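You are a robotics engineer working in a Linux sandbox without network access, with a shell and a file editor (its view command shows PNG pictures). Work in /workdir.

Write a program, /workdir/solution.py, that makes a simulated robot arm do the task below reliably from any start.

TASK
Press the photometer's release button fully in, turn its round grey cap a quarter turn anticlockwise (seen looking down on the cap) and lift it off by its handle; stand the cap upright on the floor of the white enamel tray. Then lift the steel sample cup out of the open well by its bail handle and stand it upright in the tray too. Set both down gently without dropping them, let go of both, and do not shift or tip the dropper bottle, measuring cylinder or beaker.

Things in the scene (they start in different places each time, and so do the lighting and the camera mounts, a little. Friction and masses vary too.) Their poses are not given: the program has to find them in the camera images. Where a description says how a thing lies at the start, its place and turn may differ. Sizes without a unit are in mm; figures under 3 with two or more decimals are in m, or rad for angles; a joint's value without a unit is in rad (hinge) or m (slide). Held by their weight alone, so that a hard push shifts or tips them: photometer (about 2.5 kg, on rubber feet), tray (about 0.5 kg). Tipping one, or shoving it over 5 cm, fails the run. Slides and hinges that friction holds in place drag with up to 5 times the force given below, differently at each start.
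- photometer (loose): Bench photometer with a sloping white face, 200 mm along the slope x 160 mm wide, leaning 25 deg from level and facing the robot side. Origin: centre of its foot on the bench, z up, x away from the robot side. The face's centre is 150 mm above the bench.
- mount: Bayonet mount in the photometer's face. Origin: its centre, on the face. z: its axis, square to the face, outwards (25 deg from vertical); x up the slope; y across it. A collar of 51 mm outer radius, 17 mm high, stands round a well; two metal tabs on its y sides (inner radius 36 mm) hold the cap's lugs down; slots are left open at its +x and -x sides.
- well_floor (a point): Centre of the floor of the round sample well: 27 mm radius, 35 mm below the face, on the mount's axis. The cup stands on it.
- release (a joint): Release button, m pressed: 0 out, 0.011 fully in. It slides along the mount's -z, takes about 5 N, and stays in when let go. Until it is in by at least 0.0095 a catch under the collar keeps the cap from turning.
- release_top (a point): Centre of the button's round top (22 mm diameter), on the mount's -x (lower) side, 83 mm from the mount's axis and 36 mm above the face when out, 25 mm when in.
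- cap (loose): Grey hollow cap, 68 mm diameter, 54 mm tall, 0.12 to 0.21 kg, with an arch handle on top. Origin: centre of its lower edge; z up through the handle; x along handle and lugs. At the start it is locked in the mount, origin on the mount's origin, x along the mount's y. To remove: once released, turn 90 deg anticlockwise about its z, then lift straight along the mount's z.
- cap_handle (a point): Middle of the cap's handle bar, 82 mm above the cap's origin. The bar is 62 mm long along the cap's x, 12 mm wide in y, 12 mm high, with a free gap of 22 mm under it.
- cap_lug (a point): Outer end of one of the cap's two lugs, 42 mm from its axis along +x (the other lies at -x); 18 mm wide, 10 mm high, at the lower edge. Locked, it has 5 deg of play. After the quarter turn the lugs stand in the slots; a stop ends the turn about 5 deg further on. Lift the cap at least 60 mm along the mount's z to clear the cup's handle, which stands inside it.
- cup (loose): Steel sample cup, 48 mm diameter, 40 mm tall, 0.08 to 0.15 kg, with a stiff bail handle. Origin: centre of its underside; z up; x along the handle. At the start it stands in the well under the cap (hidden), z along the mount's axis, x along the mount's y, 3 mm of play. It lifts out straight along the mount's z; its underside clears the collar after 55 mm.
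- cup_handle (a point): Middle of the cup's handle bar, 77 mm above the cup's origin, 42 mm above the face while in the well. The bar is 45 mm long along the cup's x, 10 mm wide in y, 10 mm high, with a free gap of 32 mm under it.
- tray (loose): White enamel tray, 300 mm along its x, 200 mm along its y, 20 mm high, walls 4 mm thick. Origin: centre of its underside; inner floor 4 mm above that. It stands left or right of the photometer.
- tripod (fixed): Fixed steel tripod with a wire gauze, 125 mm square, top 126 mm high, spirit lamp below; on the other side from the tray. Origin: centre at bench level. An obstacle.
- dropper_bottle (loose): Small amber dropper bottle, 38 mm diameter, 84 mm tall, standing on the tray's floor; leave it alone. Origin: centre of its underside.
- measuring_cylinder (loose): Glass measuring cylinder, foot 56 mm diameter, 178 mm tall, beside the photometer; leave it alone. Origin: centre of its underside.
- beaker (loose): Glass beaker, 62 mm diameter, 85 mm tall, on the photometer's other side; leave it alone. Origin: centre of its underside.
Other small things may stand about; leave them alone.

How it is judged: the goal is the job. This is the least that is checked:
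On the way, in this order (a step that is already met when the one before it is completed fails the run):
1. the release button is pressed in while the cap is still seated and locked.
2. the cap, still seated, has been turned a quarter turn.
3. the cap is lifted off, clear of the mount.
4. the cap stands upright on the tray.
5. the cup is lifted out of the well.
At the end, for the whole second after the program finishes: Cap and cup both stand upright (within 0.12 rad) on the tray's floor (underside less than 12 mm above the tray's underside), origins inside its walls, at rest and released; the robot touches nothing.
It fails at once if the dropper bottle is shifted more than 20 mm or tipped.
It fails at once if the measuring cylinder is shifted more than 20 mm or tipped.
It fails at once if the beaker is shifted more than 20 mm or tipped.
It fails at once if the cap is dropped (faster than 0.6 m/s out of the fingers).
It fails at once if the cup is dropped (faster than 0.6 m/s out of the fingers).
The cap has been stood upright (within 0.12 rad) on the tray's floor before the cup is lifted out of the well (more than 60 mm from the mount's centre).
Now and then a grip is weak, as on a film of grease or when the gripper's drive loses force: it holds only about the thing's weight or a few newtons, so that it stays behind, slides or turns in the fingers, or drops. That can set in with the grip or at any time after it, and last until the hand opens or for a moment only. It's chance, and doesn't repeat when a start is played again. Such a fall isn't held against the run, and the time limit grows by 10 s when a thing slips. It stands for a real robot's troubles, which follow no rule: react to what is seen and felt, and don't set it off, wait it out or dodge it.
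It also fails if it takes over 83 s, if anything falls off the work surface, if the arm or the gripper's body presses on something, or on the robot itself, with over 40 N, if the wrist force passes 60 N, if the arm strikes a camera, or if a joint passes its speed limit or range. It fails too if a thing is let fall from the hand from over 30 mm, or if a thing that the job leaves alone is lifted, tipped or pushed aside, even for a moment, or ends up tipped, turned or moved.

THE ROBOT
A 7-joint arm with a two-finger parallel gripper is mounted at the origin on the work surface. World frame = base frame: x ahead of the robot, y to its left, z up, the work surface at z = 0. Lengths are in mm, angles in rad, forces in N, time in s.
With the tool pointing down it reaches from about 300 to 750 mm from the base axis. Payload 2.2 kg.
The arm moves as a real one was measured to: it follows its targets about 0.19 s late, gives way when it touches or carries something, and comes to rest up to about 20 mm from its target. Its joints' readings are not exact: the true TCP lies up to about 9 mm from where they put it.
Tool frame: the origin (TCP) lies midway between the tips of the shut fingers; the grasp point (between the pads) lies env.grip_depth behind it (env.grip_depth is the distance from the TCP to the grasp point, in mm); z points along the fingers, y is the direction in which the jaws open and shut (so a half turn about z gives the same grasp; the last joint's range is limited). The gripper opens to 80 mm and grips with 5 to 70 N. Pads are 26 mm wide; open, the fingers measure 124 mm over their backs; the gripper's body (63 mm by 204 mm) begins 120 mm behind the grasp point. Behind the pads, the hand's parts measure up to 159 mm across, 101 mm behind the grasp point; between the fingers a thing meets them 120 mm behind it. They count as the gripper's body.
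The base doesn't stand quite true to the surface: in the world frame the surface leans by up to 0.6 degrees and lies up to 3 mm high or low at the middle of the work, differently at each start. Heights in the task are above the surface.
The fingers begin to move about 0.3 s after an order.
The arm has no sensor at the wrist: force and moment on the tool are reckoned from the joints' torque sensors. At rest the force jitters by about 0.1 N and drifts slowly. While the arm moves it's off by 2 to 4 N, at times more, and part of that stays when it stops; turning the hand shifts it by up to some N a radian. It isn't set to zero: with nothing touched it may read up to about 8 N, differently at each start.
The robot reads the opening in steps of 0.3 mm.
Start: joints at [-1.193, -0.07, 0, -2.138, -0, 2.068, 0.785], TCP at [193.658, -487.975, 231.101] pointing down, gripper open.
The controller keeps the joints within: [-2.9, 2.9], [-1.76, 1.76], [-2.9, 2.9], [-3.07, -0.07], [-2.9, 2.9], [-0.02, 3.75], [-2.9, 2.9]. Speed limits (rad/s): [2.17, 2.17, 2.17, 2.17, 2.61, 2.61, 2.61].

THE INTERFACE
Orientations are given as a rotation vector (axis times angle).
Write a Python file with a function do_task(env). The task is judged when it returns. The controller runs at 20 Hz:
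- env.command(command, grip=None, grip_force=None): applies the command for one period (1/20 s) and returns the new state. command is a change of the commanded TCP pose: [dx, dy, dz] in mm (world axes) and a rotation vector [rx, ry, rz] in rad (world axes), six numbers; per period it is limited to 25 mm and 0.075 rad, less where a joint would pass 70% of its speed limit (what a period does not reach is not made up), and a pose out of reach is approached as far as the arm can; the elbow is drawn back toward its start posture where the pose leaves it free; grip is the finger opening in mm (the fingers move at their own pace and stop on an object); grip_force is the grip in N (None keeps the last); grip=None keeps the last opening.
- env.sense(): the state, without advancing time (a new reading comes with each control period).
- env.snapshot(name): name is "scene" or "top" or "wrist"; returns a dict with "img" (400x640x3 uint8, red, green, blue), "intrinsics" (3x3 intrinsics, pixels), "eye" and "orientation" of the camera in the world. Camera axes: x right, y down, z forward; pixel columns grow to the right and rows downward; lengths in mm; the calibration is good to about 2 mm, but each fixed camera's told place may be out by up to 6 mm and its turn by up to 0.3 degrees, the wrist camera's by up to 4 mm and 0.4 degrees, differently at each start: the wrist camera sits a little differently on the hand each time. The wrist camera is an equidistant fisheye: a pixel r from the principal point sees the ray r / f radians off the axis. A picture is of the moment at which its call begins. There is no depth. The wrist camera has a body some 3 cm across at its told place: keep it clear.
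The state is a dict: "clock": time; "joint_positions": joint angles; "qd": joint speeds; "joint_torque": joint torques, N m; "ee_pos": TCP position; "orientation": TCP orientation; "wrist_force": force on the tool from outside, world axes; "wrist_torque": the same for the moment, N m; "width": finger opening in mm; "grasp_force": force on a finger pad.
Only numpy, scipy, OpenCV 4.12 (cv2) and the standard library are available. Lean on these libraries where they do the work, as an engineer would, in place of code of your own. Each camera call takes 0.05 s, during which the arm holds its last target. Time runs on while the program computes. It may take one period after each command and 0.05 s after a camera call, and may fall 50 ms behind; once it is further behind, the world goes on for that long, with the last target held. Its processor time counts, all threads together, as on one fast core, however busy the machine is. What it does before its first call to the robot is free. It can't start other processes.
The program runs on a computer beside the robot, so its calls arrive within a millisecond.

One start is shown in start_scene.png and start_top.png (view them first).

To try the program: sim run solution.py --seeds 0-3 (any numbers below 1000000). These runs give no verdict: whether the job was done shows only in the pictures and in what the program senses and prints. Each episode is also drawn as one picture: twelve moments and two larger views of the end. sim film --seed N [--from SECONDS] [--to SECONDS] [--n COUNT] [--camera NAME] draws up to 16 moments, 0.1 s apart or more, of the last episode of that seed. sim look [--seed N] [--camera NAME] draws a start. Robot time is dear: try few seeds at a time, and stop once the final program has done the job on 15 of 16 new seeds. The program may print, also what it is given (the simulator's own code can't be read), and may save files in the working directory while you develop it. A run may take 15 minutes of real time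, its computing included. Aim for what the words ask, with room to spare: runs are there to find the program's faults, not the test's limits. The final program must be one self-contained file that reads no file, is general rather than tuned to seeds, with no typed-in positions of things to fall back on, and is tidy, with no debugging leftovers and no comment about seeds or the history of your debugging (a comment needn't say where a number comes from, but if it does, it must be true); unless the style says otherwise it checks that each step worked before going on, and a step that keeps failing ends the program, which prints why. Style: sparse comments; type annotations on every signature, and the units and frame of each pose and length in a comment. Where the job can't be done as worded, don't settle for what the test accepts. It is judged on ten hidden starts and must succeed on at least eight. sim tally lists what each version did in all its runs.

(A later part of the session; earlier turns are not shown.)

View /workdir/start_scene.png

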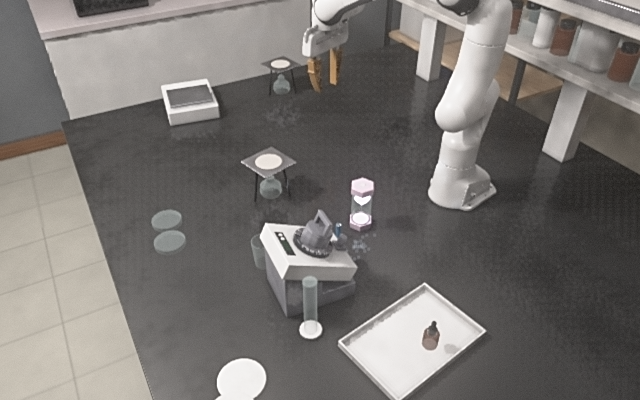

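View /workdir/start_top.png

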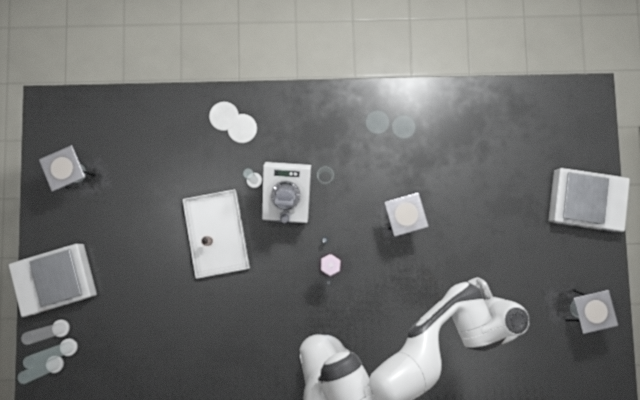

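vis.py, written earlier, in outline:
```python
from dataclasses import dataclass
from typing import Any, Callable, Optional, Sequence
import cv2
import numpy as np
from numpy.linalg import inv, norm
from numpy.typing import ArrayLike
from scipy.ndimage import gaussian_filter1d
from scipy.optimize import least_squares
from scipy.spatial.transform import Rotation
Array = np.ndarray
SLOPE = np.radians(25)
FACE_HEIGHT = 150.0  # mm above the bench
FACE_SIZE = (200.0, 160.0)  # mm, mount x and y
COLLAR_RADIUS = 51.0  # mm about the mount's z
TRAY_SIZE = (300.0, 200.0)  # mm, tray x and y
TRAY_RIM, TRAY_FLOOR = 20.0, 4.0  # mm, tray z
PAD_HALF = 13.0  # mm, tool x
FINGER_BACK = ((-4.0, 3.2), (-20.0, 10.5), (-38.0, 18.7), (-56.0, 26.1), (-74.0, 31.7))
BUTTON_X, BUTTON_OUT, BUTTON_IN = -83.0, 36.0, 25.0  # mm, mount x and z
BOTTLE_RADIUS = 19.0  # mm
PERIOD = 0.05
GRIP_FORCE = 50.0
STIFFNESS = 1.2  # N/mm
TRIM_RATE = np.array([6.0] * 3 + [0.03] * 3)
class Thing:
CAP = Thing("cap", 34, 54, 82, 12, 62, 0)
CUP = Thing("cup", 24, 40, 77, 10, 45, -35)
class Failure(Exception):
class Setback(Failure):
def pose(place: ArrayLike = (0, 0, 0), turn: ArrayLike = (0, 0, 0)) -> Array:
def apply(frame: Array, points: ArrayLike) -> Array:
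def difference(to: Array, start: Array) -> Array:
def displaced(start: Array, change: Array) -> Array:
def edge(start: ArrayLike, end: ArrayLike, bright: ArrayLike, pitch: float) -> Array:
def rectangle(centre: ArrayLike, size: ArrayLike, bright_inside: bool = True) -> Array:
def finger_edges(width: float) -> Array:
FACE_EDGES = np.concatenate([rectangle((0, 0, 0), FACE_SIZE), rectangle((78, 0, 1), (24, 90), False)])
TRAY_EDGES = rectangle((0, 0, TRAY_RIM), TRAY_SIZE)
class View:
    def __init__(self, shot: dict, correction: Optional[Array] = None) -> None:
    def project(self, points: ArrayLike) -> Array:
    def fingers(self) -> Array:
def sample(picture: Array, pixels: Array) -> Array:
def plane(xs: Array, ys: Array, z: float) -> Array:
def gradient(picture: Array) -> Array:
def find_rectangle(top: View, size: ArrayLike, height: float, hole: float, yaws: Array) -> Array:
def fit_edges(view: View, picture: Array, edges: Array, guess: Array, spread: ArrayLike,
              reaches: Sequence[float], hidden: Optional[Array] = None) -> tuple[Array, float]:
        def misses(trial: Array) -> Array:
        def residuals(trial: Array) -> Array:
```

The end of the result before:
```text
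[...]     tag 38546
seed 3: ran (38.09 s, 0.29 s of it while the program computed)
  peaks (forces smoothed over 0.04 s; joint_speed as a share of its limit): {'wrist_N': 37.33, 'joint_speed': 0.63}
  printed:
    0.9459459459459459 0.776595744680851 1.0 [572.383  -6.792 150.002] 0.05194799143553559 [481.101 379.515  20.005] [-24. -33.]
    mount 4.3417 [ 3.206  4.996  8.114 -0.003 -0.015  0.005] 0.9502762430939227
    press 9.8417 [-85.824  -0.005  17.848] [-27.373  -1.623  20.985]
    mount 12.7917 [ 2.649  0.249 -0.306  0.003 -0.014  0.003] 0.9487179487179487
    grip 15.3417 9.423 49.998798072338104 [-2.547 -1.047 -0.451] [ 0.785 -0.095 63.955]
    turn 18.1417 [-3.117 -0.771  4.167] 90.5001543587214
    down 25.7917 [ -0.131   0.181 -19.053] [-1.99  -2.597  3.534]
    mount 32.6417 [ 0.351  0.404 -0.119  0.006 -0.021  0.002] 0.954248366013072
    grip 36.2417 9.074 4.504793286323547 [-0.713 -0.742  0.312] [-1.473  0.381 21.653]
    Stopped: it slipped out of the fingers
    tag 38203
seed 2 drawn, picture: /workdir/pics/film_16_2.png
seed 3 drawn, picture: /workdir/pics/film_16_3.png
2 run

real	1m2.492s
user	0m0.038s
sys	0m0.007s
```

View /workdir/pics/film_16_2.png

```bash
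cd /workdir; cat > show.py <<'E'
import sys,pickle
from vis import *
np.set_printoptions(precision=1,suppress=True,linewidth=190)
log,shots,J=pickle.load(open(f'data/r{sys.argv[1]}.pkl','rb'))
if len(sys.argv)>2:
    a,b,k=map(float,sys.argv[2:5]);world=len(sys.argv)>5
    for s,g,tr,z,M,gr in [l for l in log if a<=l[0]['clock']<=b][::int(k)]:
        if world:M=np.eye(4)
        T=pose(s['ee_pos'],s['orientation']);R=M[:3,:3].T
        print('%.2f'%s['clock'],(inv(M)@g)[:3,3],(inv(M)@T)[:3,3],'re',np.degrees(R@difference(g,T)[3:]),'trim',R@tr[:3],'F',R@(s['wrist_force']-z),'M',R@s['wrist_torque']*10,'%.1f %.1f'%(s['width'],s['grasp_force']))
else:
    I=[cv2.putText(r['img'].copy(),'%.1f'%s['clock'],(5,20),0,.7,(0,255,0),2) for n,s,r in shots[3:]]
    I+=[I[0]*0]*(-len(I)%3)
    cv2.imwrite('a.png',np.vstack([np.hstack(I[k:k+3]) for k in range(0,len(I),3)])[...,::-1])
E
python3 show.py 38546; python3 show.py 38546 7 11.2 3; python3 show.py 38546 22.5 27.5 3 w;  python3 show.py 38546 40.8 44 3 w;python3 show.py 38203 35.2 38 2
```

View /workdir/a.png

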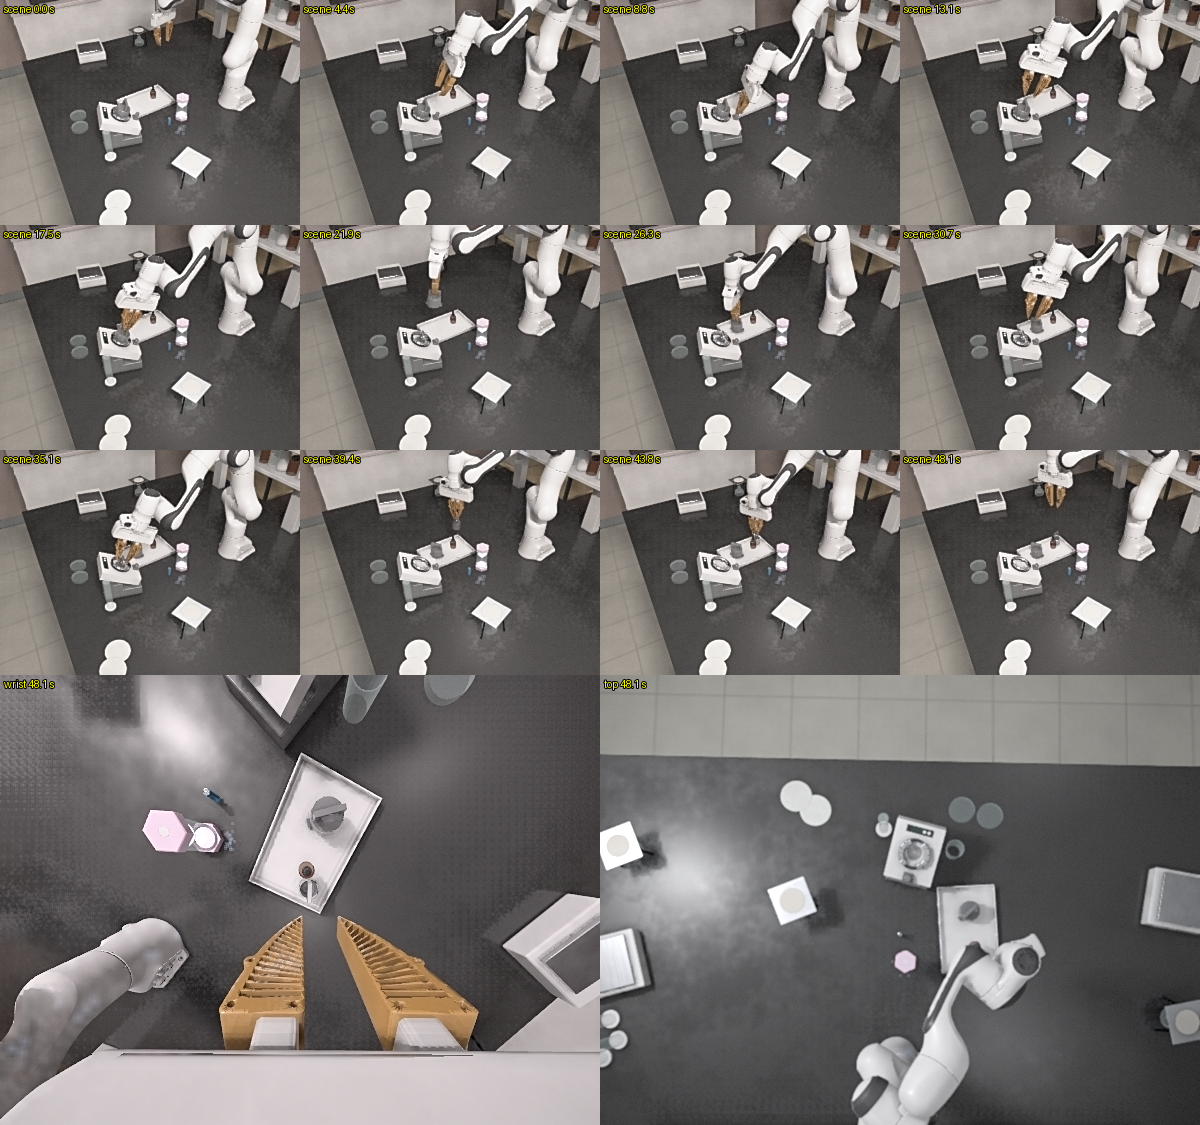

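```text
7.02 [-83.   -0.   43.6] [-83.1  -0.2  45.9] re [ 0.1  0.  -0. ] trim [-0.5 -0.7  7.7] F [ 1.  -0.3  1.4] M [ 0.7  8.7 -0.1] 0.3 0.0
7.17 [-83.   -0.   41.8] [-83.4  -0.7  45.7] re [ 0.1  0.1 -0. ] trim [-0.4 -0.6  7.5] F [0.2 0.  1.8] M [ 0.1  8.5 -0.6] 0.3 0.0
7.32 [-83.  -0.  40.] [-83.7  -1.2  45.4] re [ 0.2  0.1 -0. ] trim [-0.2 -0.3  6.9] F [-1.4 -0.3  2.5] M [-0.3  8.  -1.7] 0.3 0.0
7.47 [-83.   -0.   38.2] [-84.   -1.6  45.2] re [ 0.2  0.2 -0. ] trim [0.1 0.2 5.8] F [-1.2  1.2  1.6] M [-0.1  8.  -1.8] 0.3 0.0
7.62 [-83.   -0.   36.4] [-84.1  -1.8  44.8] re [0.2 0.2 0. ] trim [0.5 0.8 4. ] F [-0.7 -0.2  2.1] M [-0.   8.1 -1.4] 0.3 0.0
7.77 [-83.   -0.   34.6] [-84.7  -1.7  42.8] re [0.2 0.2 0. ] trim [0.9 1.5 2. ] F [-1.   0.1  1.7] M [ 0.3  7.9 -1.7] 0.3 0.0
7.92 [-83.   -0.   32.8] [-86.2  -1.4  39.2] re [0.1 0.1 0. ] trim [1.7 2.  0.2] F [ 1.  -0.6  0.4] M [1.6 8.6 0.1] 0.3 0.0
8.07 [-83.  -0.  31.] [-87.9  -1.2  35.4] re [-0.  0.  0.] trim [ 3.1  2.5 -0.9] F [0.4 1.8 3. ] M [-1.4  8.7 -0.5] 0.3 0.0
8.22 [-83.   -0.   29.2] [-88.6  -1.   32.6] re [-0.1 -0.   0. ] trim [ 5.   2.9 -1.4] F [-1.7 -0.2  5. ] M [-0.3 11.9 -1.2] 0.3 2.1
8.37 [-83.   -0.   27.4] [-88.2  -0.9  32.6] re [-0. -0.  0.] trim [ 6.9  3.2 -1.8] F [-3.1 -0.7  5.3] M [-1.  14.9 -1.4] 0.3 1.9
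8.52 [-83.   -0.   25.6] [-88.   -0.8  31.9] re [ 0. -0.  0.] trim [ 8.8  3.6 -2.9] F [-2.5 -1.3  5.1] M [-0.7 16.4 -0.7] 0.3 2.1
8.67 [-83.   -0.   23.8] [-87.3  -0.7  29.8] re [ 0.1 -0.1 -0. ] trim [10.5  3.8 -4.2] F [-2.1 -1.3  6. ] M [-1.1 16.8 -0.2] 0.3 2.1
8.82 [-83.  -0.  22.] [-86.1  -0.5  27. ] re [ 0.1 -0.2 -0. ] trim [11.9  4.1 -5.3] F [-1.4 -1.9  4.9] M [ 0.3 16.8  0.1] 0.3 2.2
8.97 [-83.   -0.   20.2] [-84.9  -0.3  24. ] re [ 0.1 -0.3 -0. ] trim [12.9  4.2 -6. ] F [-2.6  0.2  4.3] M [-0.  16.3 -0.8] 0.3 2.1
9.12 [-83.   -0.   18.4] [-83.8  -0.1  21.3] re [ 0.1 -0.3 -0. ] trim [13.4  4.3 -6.2] F [-4.4  0.2 12.2] M [-2.1 22.8 -1. ] 0.3 5.2
9.27 [-83.   -0.   16.6] [-83.8  -0.1  21.3] re [ 0.2 -0.3 -0. ] trim [13.7  4.3 -6.5] F [-5.5 -2.2 12. ] M [-1.7 25.5 -1. ] 0.3 5.5
9.42 [-83.   -0.   14.8] [-83.7  -0.1  21.2] re [ 0.2 -0.2 -0. ] trim [14.   4.3 -7.4] F [-6.1 -2.2 12.7] M [-1.9 26.1 -1.2] 0.3 5.6
9.57 [-83.  -0.  13.] [-83.7  -0.1  21.1] re [ 0.3 -0.2 -0. ] trim [14.2  4.4 -9. ] F [-7.4 -3.  15.9] M [-2.5 29.  -1.5] 0.3 6.6
9.72 [-83.   -0.   11.2] [-83.6  -0.   20.8] re [ 0.3 -0.1 -0. ] trim [ 14.5   4.4 -11.1] F [-7.5 -2.1 19.2] M [-3.7 33.5 -0.8] 0.3 8.1
9.87 [-83.   -0.    9.4] [-83.6  -0.   20.5] re [ 0.3 -0.1 -0. ] trim [ 14.8   4.4 -13.6] F [-9.7 -2.  22.1] M [-4.2 37.6 -1.4] 0.3 9.9
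10.02 [-83.   -0.    7.6] [-83.5  -0.   20.3] re [ 0.3 -0.1 -0. ] trim [ 15.2   4.4 -16.3] F [-11.5  -2.8  25. ] M [-4.1 41.9 -1.7] 0.3 11.7
10.17 [-83.   -0.    5.8] [-83.5   0.   20. ] re [ 0.3 -0.  -0. ] trim [ 15.9   4.4 -19. ] F [-12.6  -2.8  27.8] M [-4.2 46.4 -1.4] 0.3 13.5
10.32 [-83.  -0.   4.] [-83.5   0.   19.7] re [ 0.3 -0.  -0. ] trim [ 16.8   4.4 -21.8] F [-13.7  -3.   30.8] M [-4.6 50.9 -1.2] 0.3 15.3
10.47 [-83.4   0.   26.1] [-83.5   0.   19.5] re [ 0.  0. -0.] trim [  6.1   1.8 -13.2] F [-14.3  -3.7  33.5] M [-5.7 51.7 -1.5] 0.3 16.7
10.62 [-83.2   0.   50.6] [-83.9   0.2  21.6] re [-0.1  0.3  0.2] trim [  6.2   1.8 -13.3] F [-3.9 -1.9  7.3] M [-2.8 19.8 -0.7] 0.3 3.5
10.77 [-83.    0.   74.5] [-80.5   0.1  25.3] re [-0.4  0.5  1.2] trim [  6.1   1.7 -11.6] F [-0.2  0.2  0.6] M [ 0.1  9.2 -0.7] 0.3 0.0
10.92 [-83.    0.   81.7] [-70.2   0.8  40.8] re [-1.   1.6  1.3] trim [ 4.9  2.2 -8.6] F [ 0.5 -1.1 -0.5] M [ 1.8  7.9 -0.6] 0.3 0.0
11.07 [-83.    0.  100.6] [-67.2   1.3  58.9] re [-0.9  1.8  1. ] trim [ 3.6  3.2 -5.6] F [ 0.6 -0.2  0.4] M [ 1.   8.7 -0.3] 0.3 0.0
22.52 [ 512.9 -247.3  117.5] [ 515.6 -237.7  156.7] re [ 0.1 -0.7 -1.6] trim [ 5.6  6.9 10.3] F [ 0.5 -1.8 -5.1] M [-3.  -0.   1.4] 9.4 50.0
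22.67 [ 512.9 -247.3  114.6] [ 514.9 -239.   123.6] re [-0.  -1.1 -1.1] trim [ 4.7  4.7 12.5] F [ 0.4 -3.4 -5.3] M [-2.2 -0.3  0.2] 9.4 50.0
22.82 [ 512.9 -247.3  114.6] [ 514.  -242.6  115.2] re [-0.  -1.1 -0.6] trim [ 4.1  2.5 14.4] F [-0.6 -0.6 -1.9] M [-2.2  0.1  2.2] 9.4 50.0
22.97 [ 512.9 -247.3  114.6] [ 515.  -246.5  117.4] re [ 0.  -0.5 -0.1] trim [ 3.5  1.4 14.3] F [-1.1 -1.5 -2.4] M [-3.  -0.8  2.2] 9.4 50.0
23.12 [ 512.9 -247.3  114.6] [ 515.8 -248.8  119.1] re [ 0.  -0.1  0.1] trim [ 2.7  1.4 13.1] F [-1.3 -3.  -1.6] M [-2.  -1.3  1.4] 9.4 50.0
23.27 [ 512.9 -247.3  114.6] [ 516.2 -249.4  119. ] re [0.  0.  0.2] trim [ 1.6  2.  11.4] F [-0.5 -1.9 -1.5] M [-2.5 -1.2  1.8] 9.4 50.0
23.42 [ 512.9 -247.3  114.6] [ 515.7 -248.6  117.2] re [-0.   0.1  0.2] trim [ 0.4  2.7 10. ] F [-1.4 -2.9 -1.1] M [-1.6 -1.7  1.4] 9.4 50.0
23.57 [ 512.9 -247.3  114.6] [ 514.7 -247.4  115.2] re [-0.1  0.1  0.2] trim [-0.5  3.   9.3] F [-0.1 -2.4 -1.3] M [-2.  -1.1  1.3] 9.4 50.0
23.72 [ 512.9 -247.3  114.6] [ 514.  -246.6  114. ] re [-0.2  0.1  0.2] trim [-1.1  2.9  9.3] F [-0.8 -3.2 -1.6] M [-1.9 -1.1  0.9] 9.4 50.0
23.92 [ 512.9 -247.3  113.7] [ 513.5 -246.1  113.9] re [-0.3  0.1  0.2] trim [-1.4  2.6  9.6] F [0.8 0.3 1.4] M [-1.1 -1.9  0.8] 9.4 50.0
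24.07 [ 512.9 -247.3  111. ] [ 513.4 -246.   114. ] re [-0.3  0.2  0.2] trim [-1.6  2.2  9.8] F [1.6 0.8 1.1] M [-1.4 -1.3  0.8] 9.4 50.0
24.22 [ 512.9 -247.3  108.3] [ 513.  -245.6  112.7] re [-0.3  0.3  0.2] trim [-1.8  1.6  9.8] F [3.1 1.1 0.5] M [-1.9 -0.3  0.2] 9.4 50.0
24.37 [ 512.9 -247.3  105.6] [ 512.3 -245.1  111. ] re [-0.4  0.3  0.2] trim [-1.7  1.   9.5] F [ 1.8 -0.6 -0.2] M [-1.5 -0.5 -0.1] 9.4 50.0
24.52 [ 512.9 -247.3  102.9] [ 511.7 -244.6  109.4] re [-0.4  0.3  0.2] trim [-1.5  0.1  8.9] F [ 1.1  0.6 -1.3] M [-2.4 -0.1  0.8] 9.4 50.0
24.67 [ 512.9 -247.3  100.2] [ 511.1 -244.2  107.9] re [-0.4  0.4  0.2] trim [-0.9 -1.   7.9] F [ 2.1 -1.8  0. ] M [-1.  -0.4 -1. ] 9.4 50.0
24.82 [ 512.9 -247.3   97.5] [ 510.8 -243.9  106.1] re [-0.4  0.4  0.2] trim [-0.2 -2.1  6.4] F [-0.1 -0.6 -0.3] M [-1.4 -0.9  0.6] 9.4 50.0
24.97 [ 512.9 -247.3   94.8] [ 511.  -244.3  102.8] re [-0.4  0.4  0.1] trim [ 0.5 -3.3  4.8] F [ 1.8 -0.  -0.5] M [-1.7 -0.2  0.1] 9.4 50.0
25.12 [ 512.9 -247.3   92.1] [ 511.  -245.2   98. ] re [-0.2  0.3 -0. ] trim [ 1.2 -4.3  3.6] F [2.1 1.1 0.9] M [-1.5 -1.1  0.7] 9.4 50.0
25.27 [ 512.9 -247.3   89.4] [ 510.9 -246.    93.2] re [-0.1  0.1 -0.1] trim [ 1.9 -5.   3.2] F [ 0.9  1.5 -3.2] M [-3.6  0.9  1.5] 9.4 50.0
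25.42 [ 512.9 -247.3   86.7] [ 511.  -246.5   89.5] re [-0.1  0.  -0.2] trim [ 2.6 -5.4  3.4] F [ 0.4  1.9 -0.6] M [-2.5 -1.   2. ] 9.4 50.0
25.57 [ 512.9 -247.3   84. ] [ 511.2 -246.7   86.7] re [-0.  -0.  -0.3] trim [ 3.2 -5.7  3.9] F [0.9 0.7 0.4] M [-1.6 -1.3  1. ] 9.4 50.0
25.72 [ 512.9 -247.3   81.3] [ 511.6 -246.9   84.6] re [-0.   0.  -0.3] trim [ 3.8 -5.8  4.3] F [ 0.9 -0.  -2.4] M [-2.7  0.4  0.6] 9.4 50.0
25.87 [ 512.9 -247.3   78.6] [ 511.9 -247.1   82.5] re [-0.   0.  -0.3] trim [ 4.2 -6.   4.5] F [ 2.1  0.8 -0.3] M [-2.  -0.6  0.7] 9.4 50.0
26.02 [ 512.9 -247.3   75.9] [ 512.2 -247.2   80.1] re [-0.   0.  -0.3] trim [ 4.5 -6.   4.6] F [2.7 1.  0.5] M [-1.8 -0.7  0.4] 9.4 50.0
26.17 [ 512.9 -247.3   73.2] [ 512.4 -247.4   77.5] re [-0.   0.  -0.3] trim [ 4.7 -6.1  4.5] F [ 1.4 -1.1  0.4] M [-0.8 -1.2 -0.2] 9.4 50.0
26.32 [ 512.9 -247.3   70.5] [ 512.7 -247.5   74.7] re [-0.   0.  -0.3] trim [ 4.9 -6.   4.4] F [-0.8 -0.3 -3.5] M [-3.1  0.3  1.3] 9.4 50.0
26.47 [ 512.8 -247.5   73.8] [ 512.9 -247.6   71.9] re [-0. -0. -0.] trim [ 4.7 -5.8 -1.7] F [ 1.2  0.4 -2.1] M [-2.7  0.5  0.6] 9.4 50.0
26.62 [ 512.8 -247.5   73.8] [ 513.5 -247.9   71.1] re [ 0.   0.1 -0. ] trim [ 4.6 -5.8 -0.9] F [-1.1 -2.   0.8] M [-0.8  0.9 -0.3] 9.4 50.0
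26.77 [ 512.8 -247.5   73.8] [ 513.5 -248.1   71. ] re [ 0.   0.1 -0. ] trim [ 4.3 -5.6  0.1] F [-0.4 -2.7 -0.2] M [-1.  -0.5 -0.4] 15.7 0.0
26.92 [ 512.8 -247.5   73.8] [ 513.5 -248.2   71. ] re [ 0.   0.1 -0. ] trim [ 4.  -5.4  1.1] F [-0.6 -2.3  0.7] M [-0.8 -1.1 -0. ] 30.0 0.0
27.07 [ 512.8 -247.5   73.8] [ 513.5 -248.1   71. ] re [ 0.   0.1 -0.1] trim [ 3.8 -5.2  2.1] F [-0.6 -2.6  0.4] M [-0.8 -1.  -0.2] 39.4 0.0
27.22 [ 512.8 -247.5   87.8] [ 513.6 -248.1   71. ] re [ 0.   0.1 -0.1] trim [ 3.5 -5.   3.1] F [-0.4 -1.5 -0. ] M [-1.1 -0.6  0.1] 40.1 0.0
27.37 [ 512.8 -247.5  118.8] [ 517.3 -249.7   75.9] re [ 0.3  0.6 -0.2] trim [ 2.9 -4.7  4.5] F [-0.3  2.6 -1.8] M [-3.5 -0.6  2.6] 40.1 0.0
40.82 [ 355.9 -297.8  109.6] [ 356.  -297.3  113. ] re [0.1 0.2 0.6] trim [ 2.4 -1.5  5.2] F [ 0.3  2.9 -0.7] M [-0.1  0.9 -0.1] 7.3 50.0
40.97 [ 355.9 -297.8  109.6] [ 355.9 -297.5  113.1] re [0.1 0.2 0.3] trim [ 2.3 -1.7  4. ] F [ 1.7  2.8 -1.9] M [0.7 1.8 0.7] 7.3 50.0
41.12 [ 355.9 -297.8  109.6] [ 355.7 -297.4  112.6] re [0.  0.2 0. ] trim [ 2.4 -1.8  2.8] F [ 1.4  0.3 -0.3] M [ 0.6  1.1 -0.1] 7.3 50.0
41.32 [ 355.9 -297.8  106.9] [ 355.7 -297.4  111. ] re [ 0.   0.1 -0.1] trim [ 2.4 -1.9  1.9] F [-0.  -0.2  0.7] M [0.3 1.2 0.3] 7.3 50.0
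41.47 [ 355.9 -297.8  104.2] [ 356.  -297.7  108.8] re [ 0.   0.1 -0.1] trim [ 2.5 -2.   1.5] F [-0.7 -0.6  0.2] M [ 0.6  1.  -0.4] 7.3 50.0
41.62 [ 355.9 -297.8  101.5] [ 356.3 -298.   105.6] re [ 0.   0.  -0.1] trim [ 2.4 -2.   1.3] F [-0.4  0.2  0.6] M [-0.1  1.  -0.1] 7.3 50.0
41.77 [ 355.9 -297.8   98.8] [ 356.5 -298.3  102.4] re [-0. -0. -0.] trim [ 2.2 -1.9  1.4] F [-3.  -0.5  1.1] M [-0.1 -0.2 -1.9] 7.3 50.0
41.92 [ 355.9 -297.8   96.1] [ 356.5 -298.4   99.6] re [-0.  -0.1 -0. ] trim [ 2.  -1.7  1.5] F [-1.8  0.8  1.1] M [-0.4  0.4 -0.9] 7.3 50.0
42.07 [ 355.9 -297.8   93.4] [ 356.3 -298.2   97. ] re [-0.  -0.1 -0. ] trim [ 1.8 -1.5  1.7] F [-0.   0.9  1.6] M [-0.9  0.8  0.4] 7.3 50.0
42.22 [ 355.9 -297.8   90.7] [ 356.2 -298.1   94.5] re [-0. -0. -0.] trim [ 1.6 -1.4  1.9] F [-0.7 -1.   2.1] M [-0.5  0.5 -0.6] 7.3 50.0
42.37 [ 355.9 -297.8   88. ] [ 356.  -297.9   92.1] re [-0. -0. -0.] trim [ 1.6 -1.3  1.9] F [ 0.2 -1.4  2.6] M [-0.7  0.6 -0. ] 7.3 50.0
42.52 [ 355.9 -297.8   85.3] [ 355.9 -297.7   89.5] re [-0.  0. -0.] trim [ 1.5 -1.3  1.9] F [ 0.4 -1.   2.7] M [-0.9  0.7  0.2] 7.3 50.0
42.67 [ 355.9 -297.8   82.6] [ 355.8 -297.7   86.8] re [ 0.  0. -0.] trim [ 1.5 -1.3  1.8] F [-0.1 -1.2  2.3] M [-0.5  0.7 -0.2] 7.3 50.0
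42.82 [ 355.9 -297.8   79.9] [ 355.8 -297.7   84.1] re [ 0.  0. -0.] trim [ 1.6 -1.3  1.8] F [-1.9 -0.8  1.3] M [ 0.1  0.2 -1.5] 7.3 50.0
42.97 [ 355.9 -297.8   77.2] [ 355.8 -297.7   81.3] re [ 0.  0. -0.] trim [ 1.6 -1.4  1.7] F [-1.9 -1.1  1. ] M [ 0.3  0.3 -1.3] 7.3 50.0
43.12 [ 355.9 -297.8   74.5] [ 355.9 -297.8   78.6] re [ 0.  0. -0.] trim [ 1.6 -1.4  1.7] F [-1.2 -0.2  0.2] M [ 0.6  0.8 -0.8] 7.3 50.0
43.27 [ 355.9 -297.8   71.8] [ 355.9 -297.8   75.8] re [ 0. -0. -0.] trim [ 1.6 -1.4  1.7] F [-0.6 -1.   0.5] M [ 0.7  0.9 -0.5] 7.3 50.0
43.42 [ 355.9 -297.8   69.1] [ 355.9 -297.8   73.1] re [ 0. -0. -0.] trim [ 1.6 -1.4  1.7] F [1.6 1.  1.8] M [-1.1  1.5  1.6] 7.3 50.0
43.57 [ 355.9 -297.8   66.4] [ 355.9 -297.8   70.4] re [ 0. -0. -0.] trim [ 1.6 -1.3  1.8] F [ 0.8 -0.1  2.1] M [-0.7  1.1  0.8] 7.3 50.0
43.72 [ 355.9 -297.8   68.7] [ 355.9 -297.8   67.8] re [0. 0. 0.] trim [ 1.5 -1.4 -1. ] F [-0.4  0.1  2.7] M [-1.3  0.4  0. ] 7.3 50.0
43.87 [ 355.9 -297.8   68.7] [ 355.7 -297.7   65.8] re [-0. -0. -0.] trim [ 1.5 -1.4 -0.4] F [-0.1 -0.2  1.6] M [-0.6  0.8  0.2] 7.3 50.0
35.29 [-1.  -0.  23.1] [ 1.2  0.4 22.9] re [-0.1 -0.  -0.1] trim [1.2 0.1 5.1] F [-1.  -0.4  1.1] M [-0.2  8.1 -0.1] 40.1 0.0
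35.39 [-1.  -0.  23.1] [ 0.8  0.4 22.7] re [-0.1 -0.  -0.1] trim [0.7 0.  5.2] F [-0.6 -0.1  1.7] M [-0.4  8.1  0.1] 40.1 0.0
35.49 [-1.  -0.  23.1] [ 0.4  0.4 22.5] re [-0.1 -0.  -0.1] trim [ 0.3 -0.1  5.3] F [-0.3 -0.8  2.3] M [-0.8  7.8  0.3] 40.1 0.0
35.59 [-1.  -0.  23.1] [ 0.   0.4 22.3] re [-0.  -0.  -0.1] trim [-0.  -0.2  5.4] F [ 0.9 -0.1  0.9] M [0.1 7.  0.7] 37.7 0.0
35.69 [-1.  -0.  23.1] [-0.3  0.4 22.2] re [-0.  -0.  -0.1] trim [-0.3 -0.3  5.6] F [ 1.4 -1.   1.9] M [-1.   6.7  1. ] 29.3 0.0
35.79 [-1.  -0.  23.1] [-0.6  0.4 22. ] re [-0.  -0.  -0.1] trim [-0.4 -0.4  5.9] F [ 1.9 -1.5  1.1] M [-0.7  6.4  1.2] 19.2 0.0
35.89 [-1.  -0.  23.1] [-1.   0.4 21.9] re [-0.  -0.1 -0.1] trim [-0.5 -0.4  6.1] F [ 0.7 -1.   2. ] M [-0.7  8.6  0.9] 9.4 3.3
35.99 [-1.  -0.  23.1] [-1.5  0.4 21.7] re [-0.  -0.1 -0.1] trim [-0.5 -0.5  6.4] F [-0.3 -0.8  1.2] M [-0.2  8.4  0.5] 7.3 50.0
36.09 [-1.  -0.  23.1] [-1.5  0.4 21.7] re [-0.  -0.1 -0.1] trim [-0.3 -0.6  6.8] F [-0.1 -0.6  0.7] M [-0.   8.4  0.4] 7.3 15.5
36.19 [-1.  -0.  23.1] [-1.5  0.4 21.7] re [-0.  -0.1 -0.1] trim [-0.2 -0.7  7.1] F [-0.6 -0.7  0.6] M [-0.1  8.7  0.3] 9.1 4.6
36.34 [-1.   0.  23.4] [-1.5  0.4 21.7] re [-0.  -0.1 -0.1] trim [-0.1 -0.8  7.5] F [-0.8 -0.5  0.9] M [-0.3  9.   0.3] 9.1 4.5
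36.44 [-1.  -0.  25.5] [-1.5  0.4 21.7] re [-0.  -0.1 -0.1] trim [-0.  -0.9  7.8] F [-0.7 -0.4  0.9] M [-0.   8.8  0.3] 9.1 4.5
36.54 [-1.  -0.  29.4] [-1.5  0.4 21.7] re [-0.  -0.1 -0.1] trim [ 0.1 -1.   8.2] F [-0.7 -0.5  0.8] M [0.1 8.9 0.3] 9.1 4.5
36.64 [-1.  -0.  34.7] [-1.3  0.4 21.9] re [-0.  -0.1 -0.1] trim [ 0.2 -1.1  8.8] F [-1.1 -0.8  1. ] M [-0.6  9.2  0.1] 9.1 4.5
36.74 [-1.  -0.  41.2] [ 0.2  0.4 23.5] re [-0.   0.2 -0.1] trim [ 0.2 -1.2  9.7] F [-1.7 -1.4 -0.9] M [-0.3  9.8  0.1] 9.1 4.5
```

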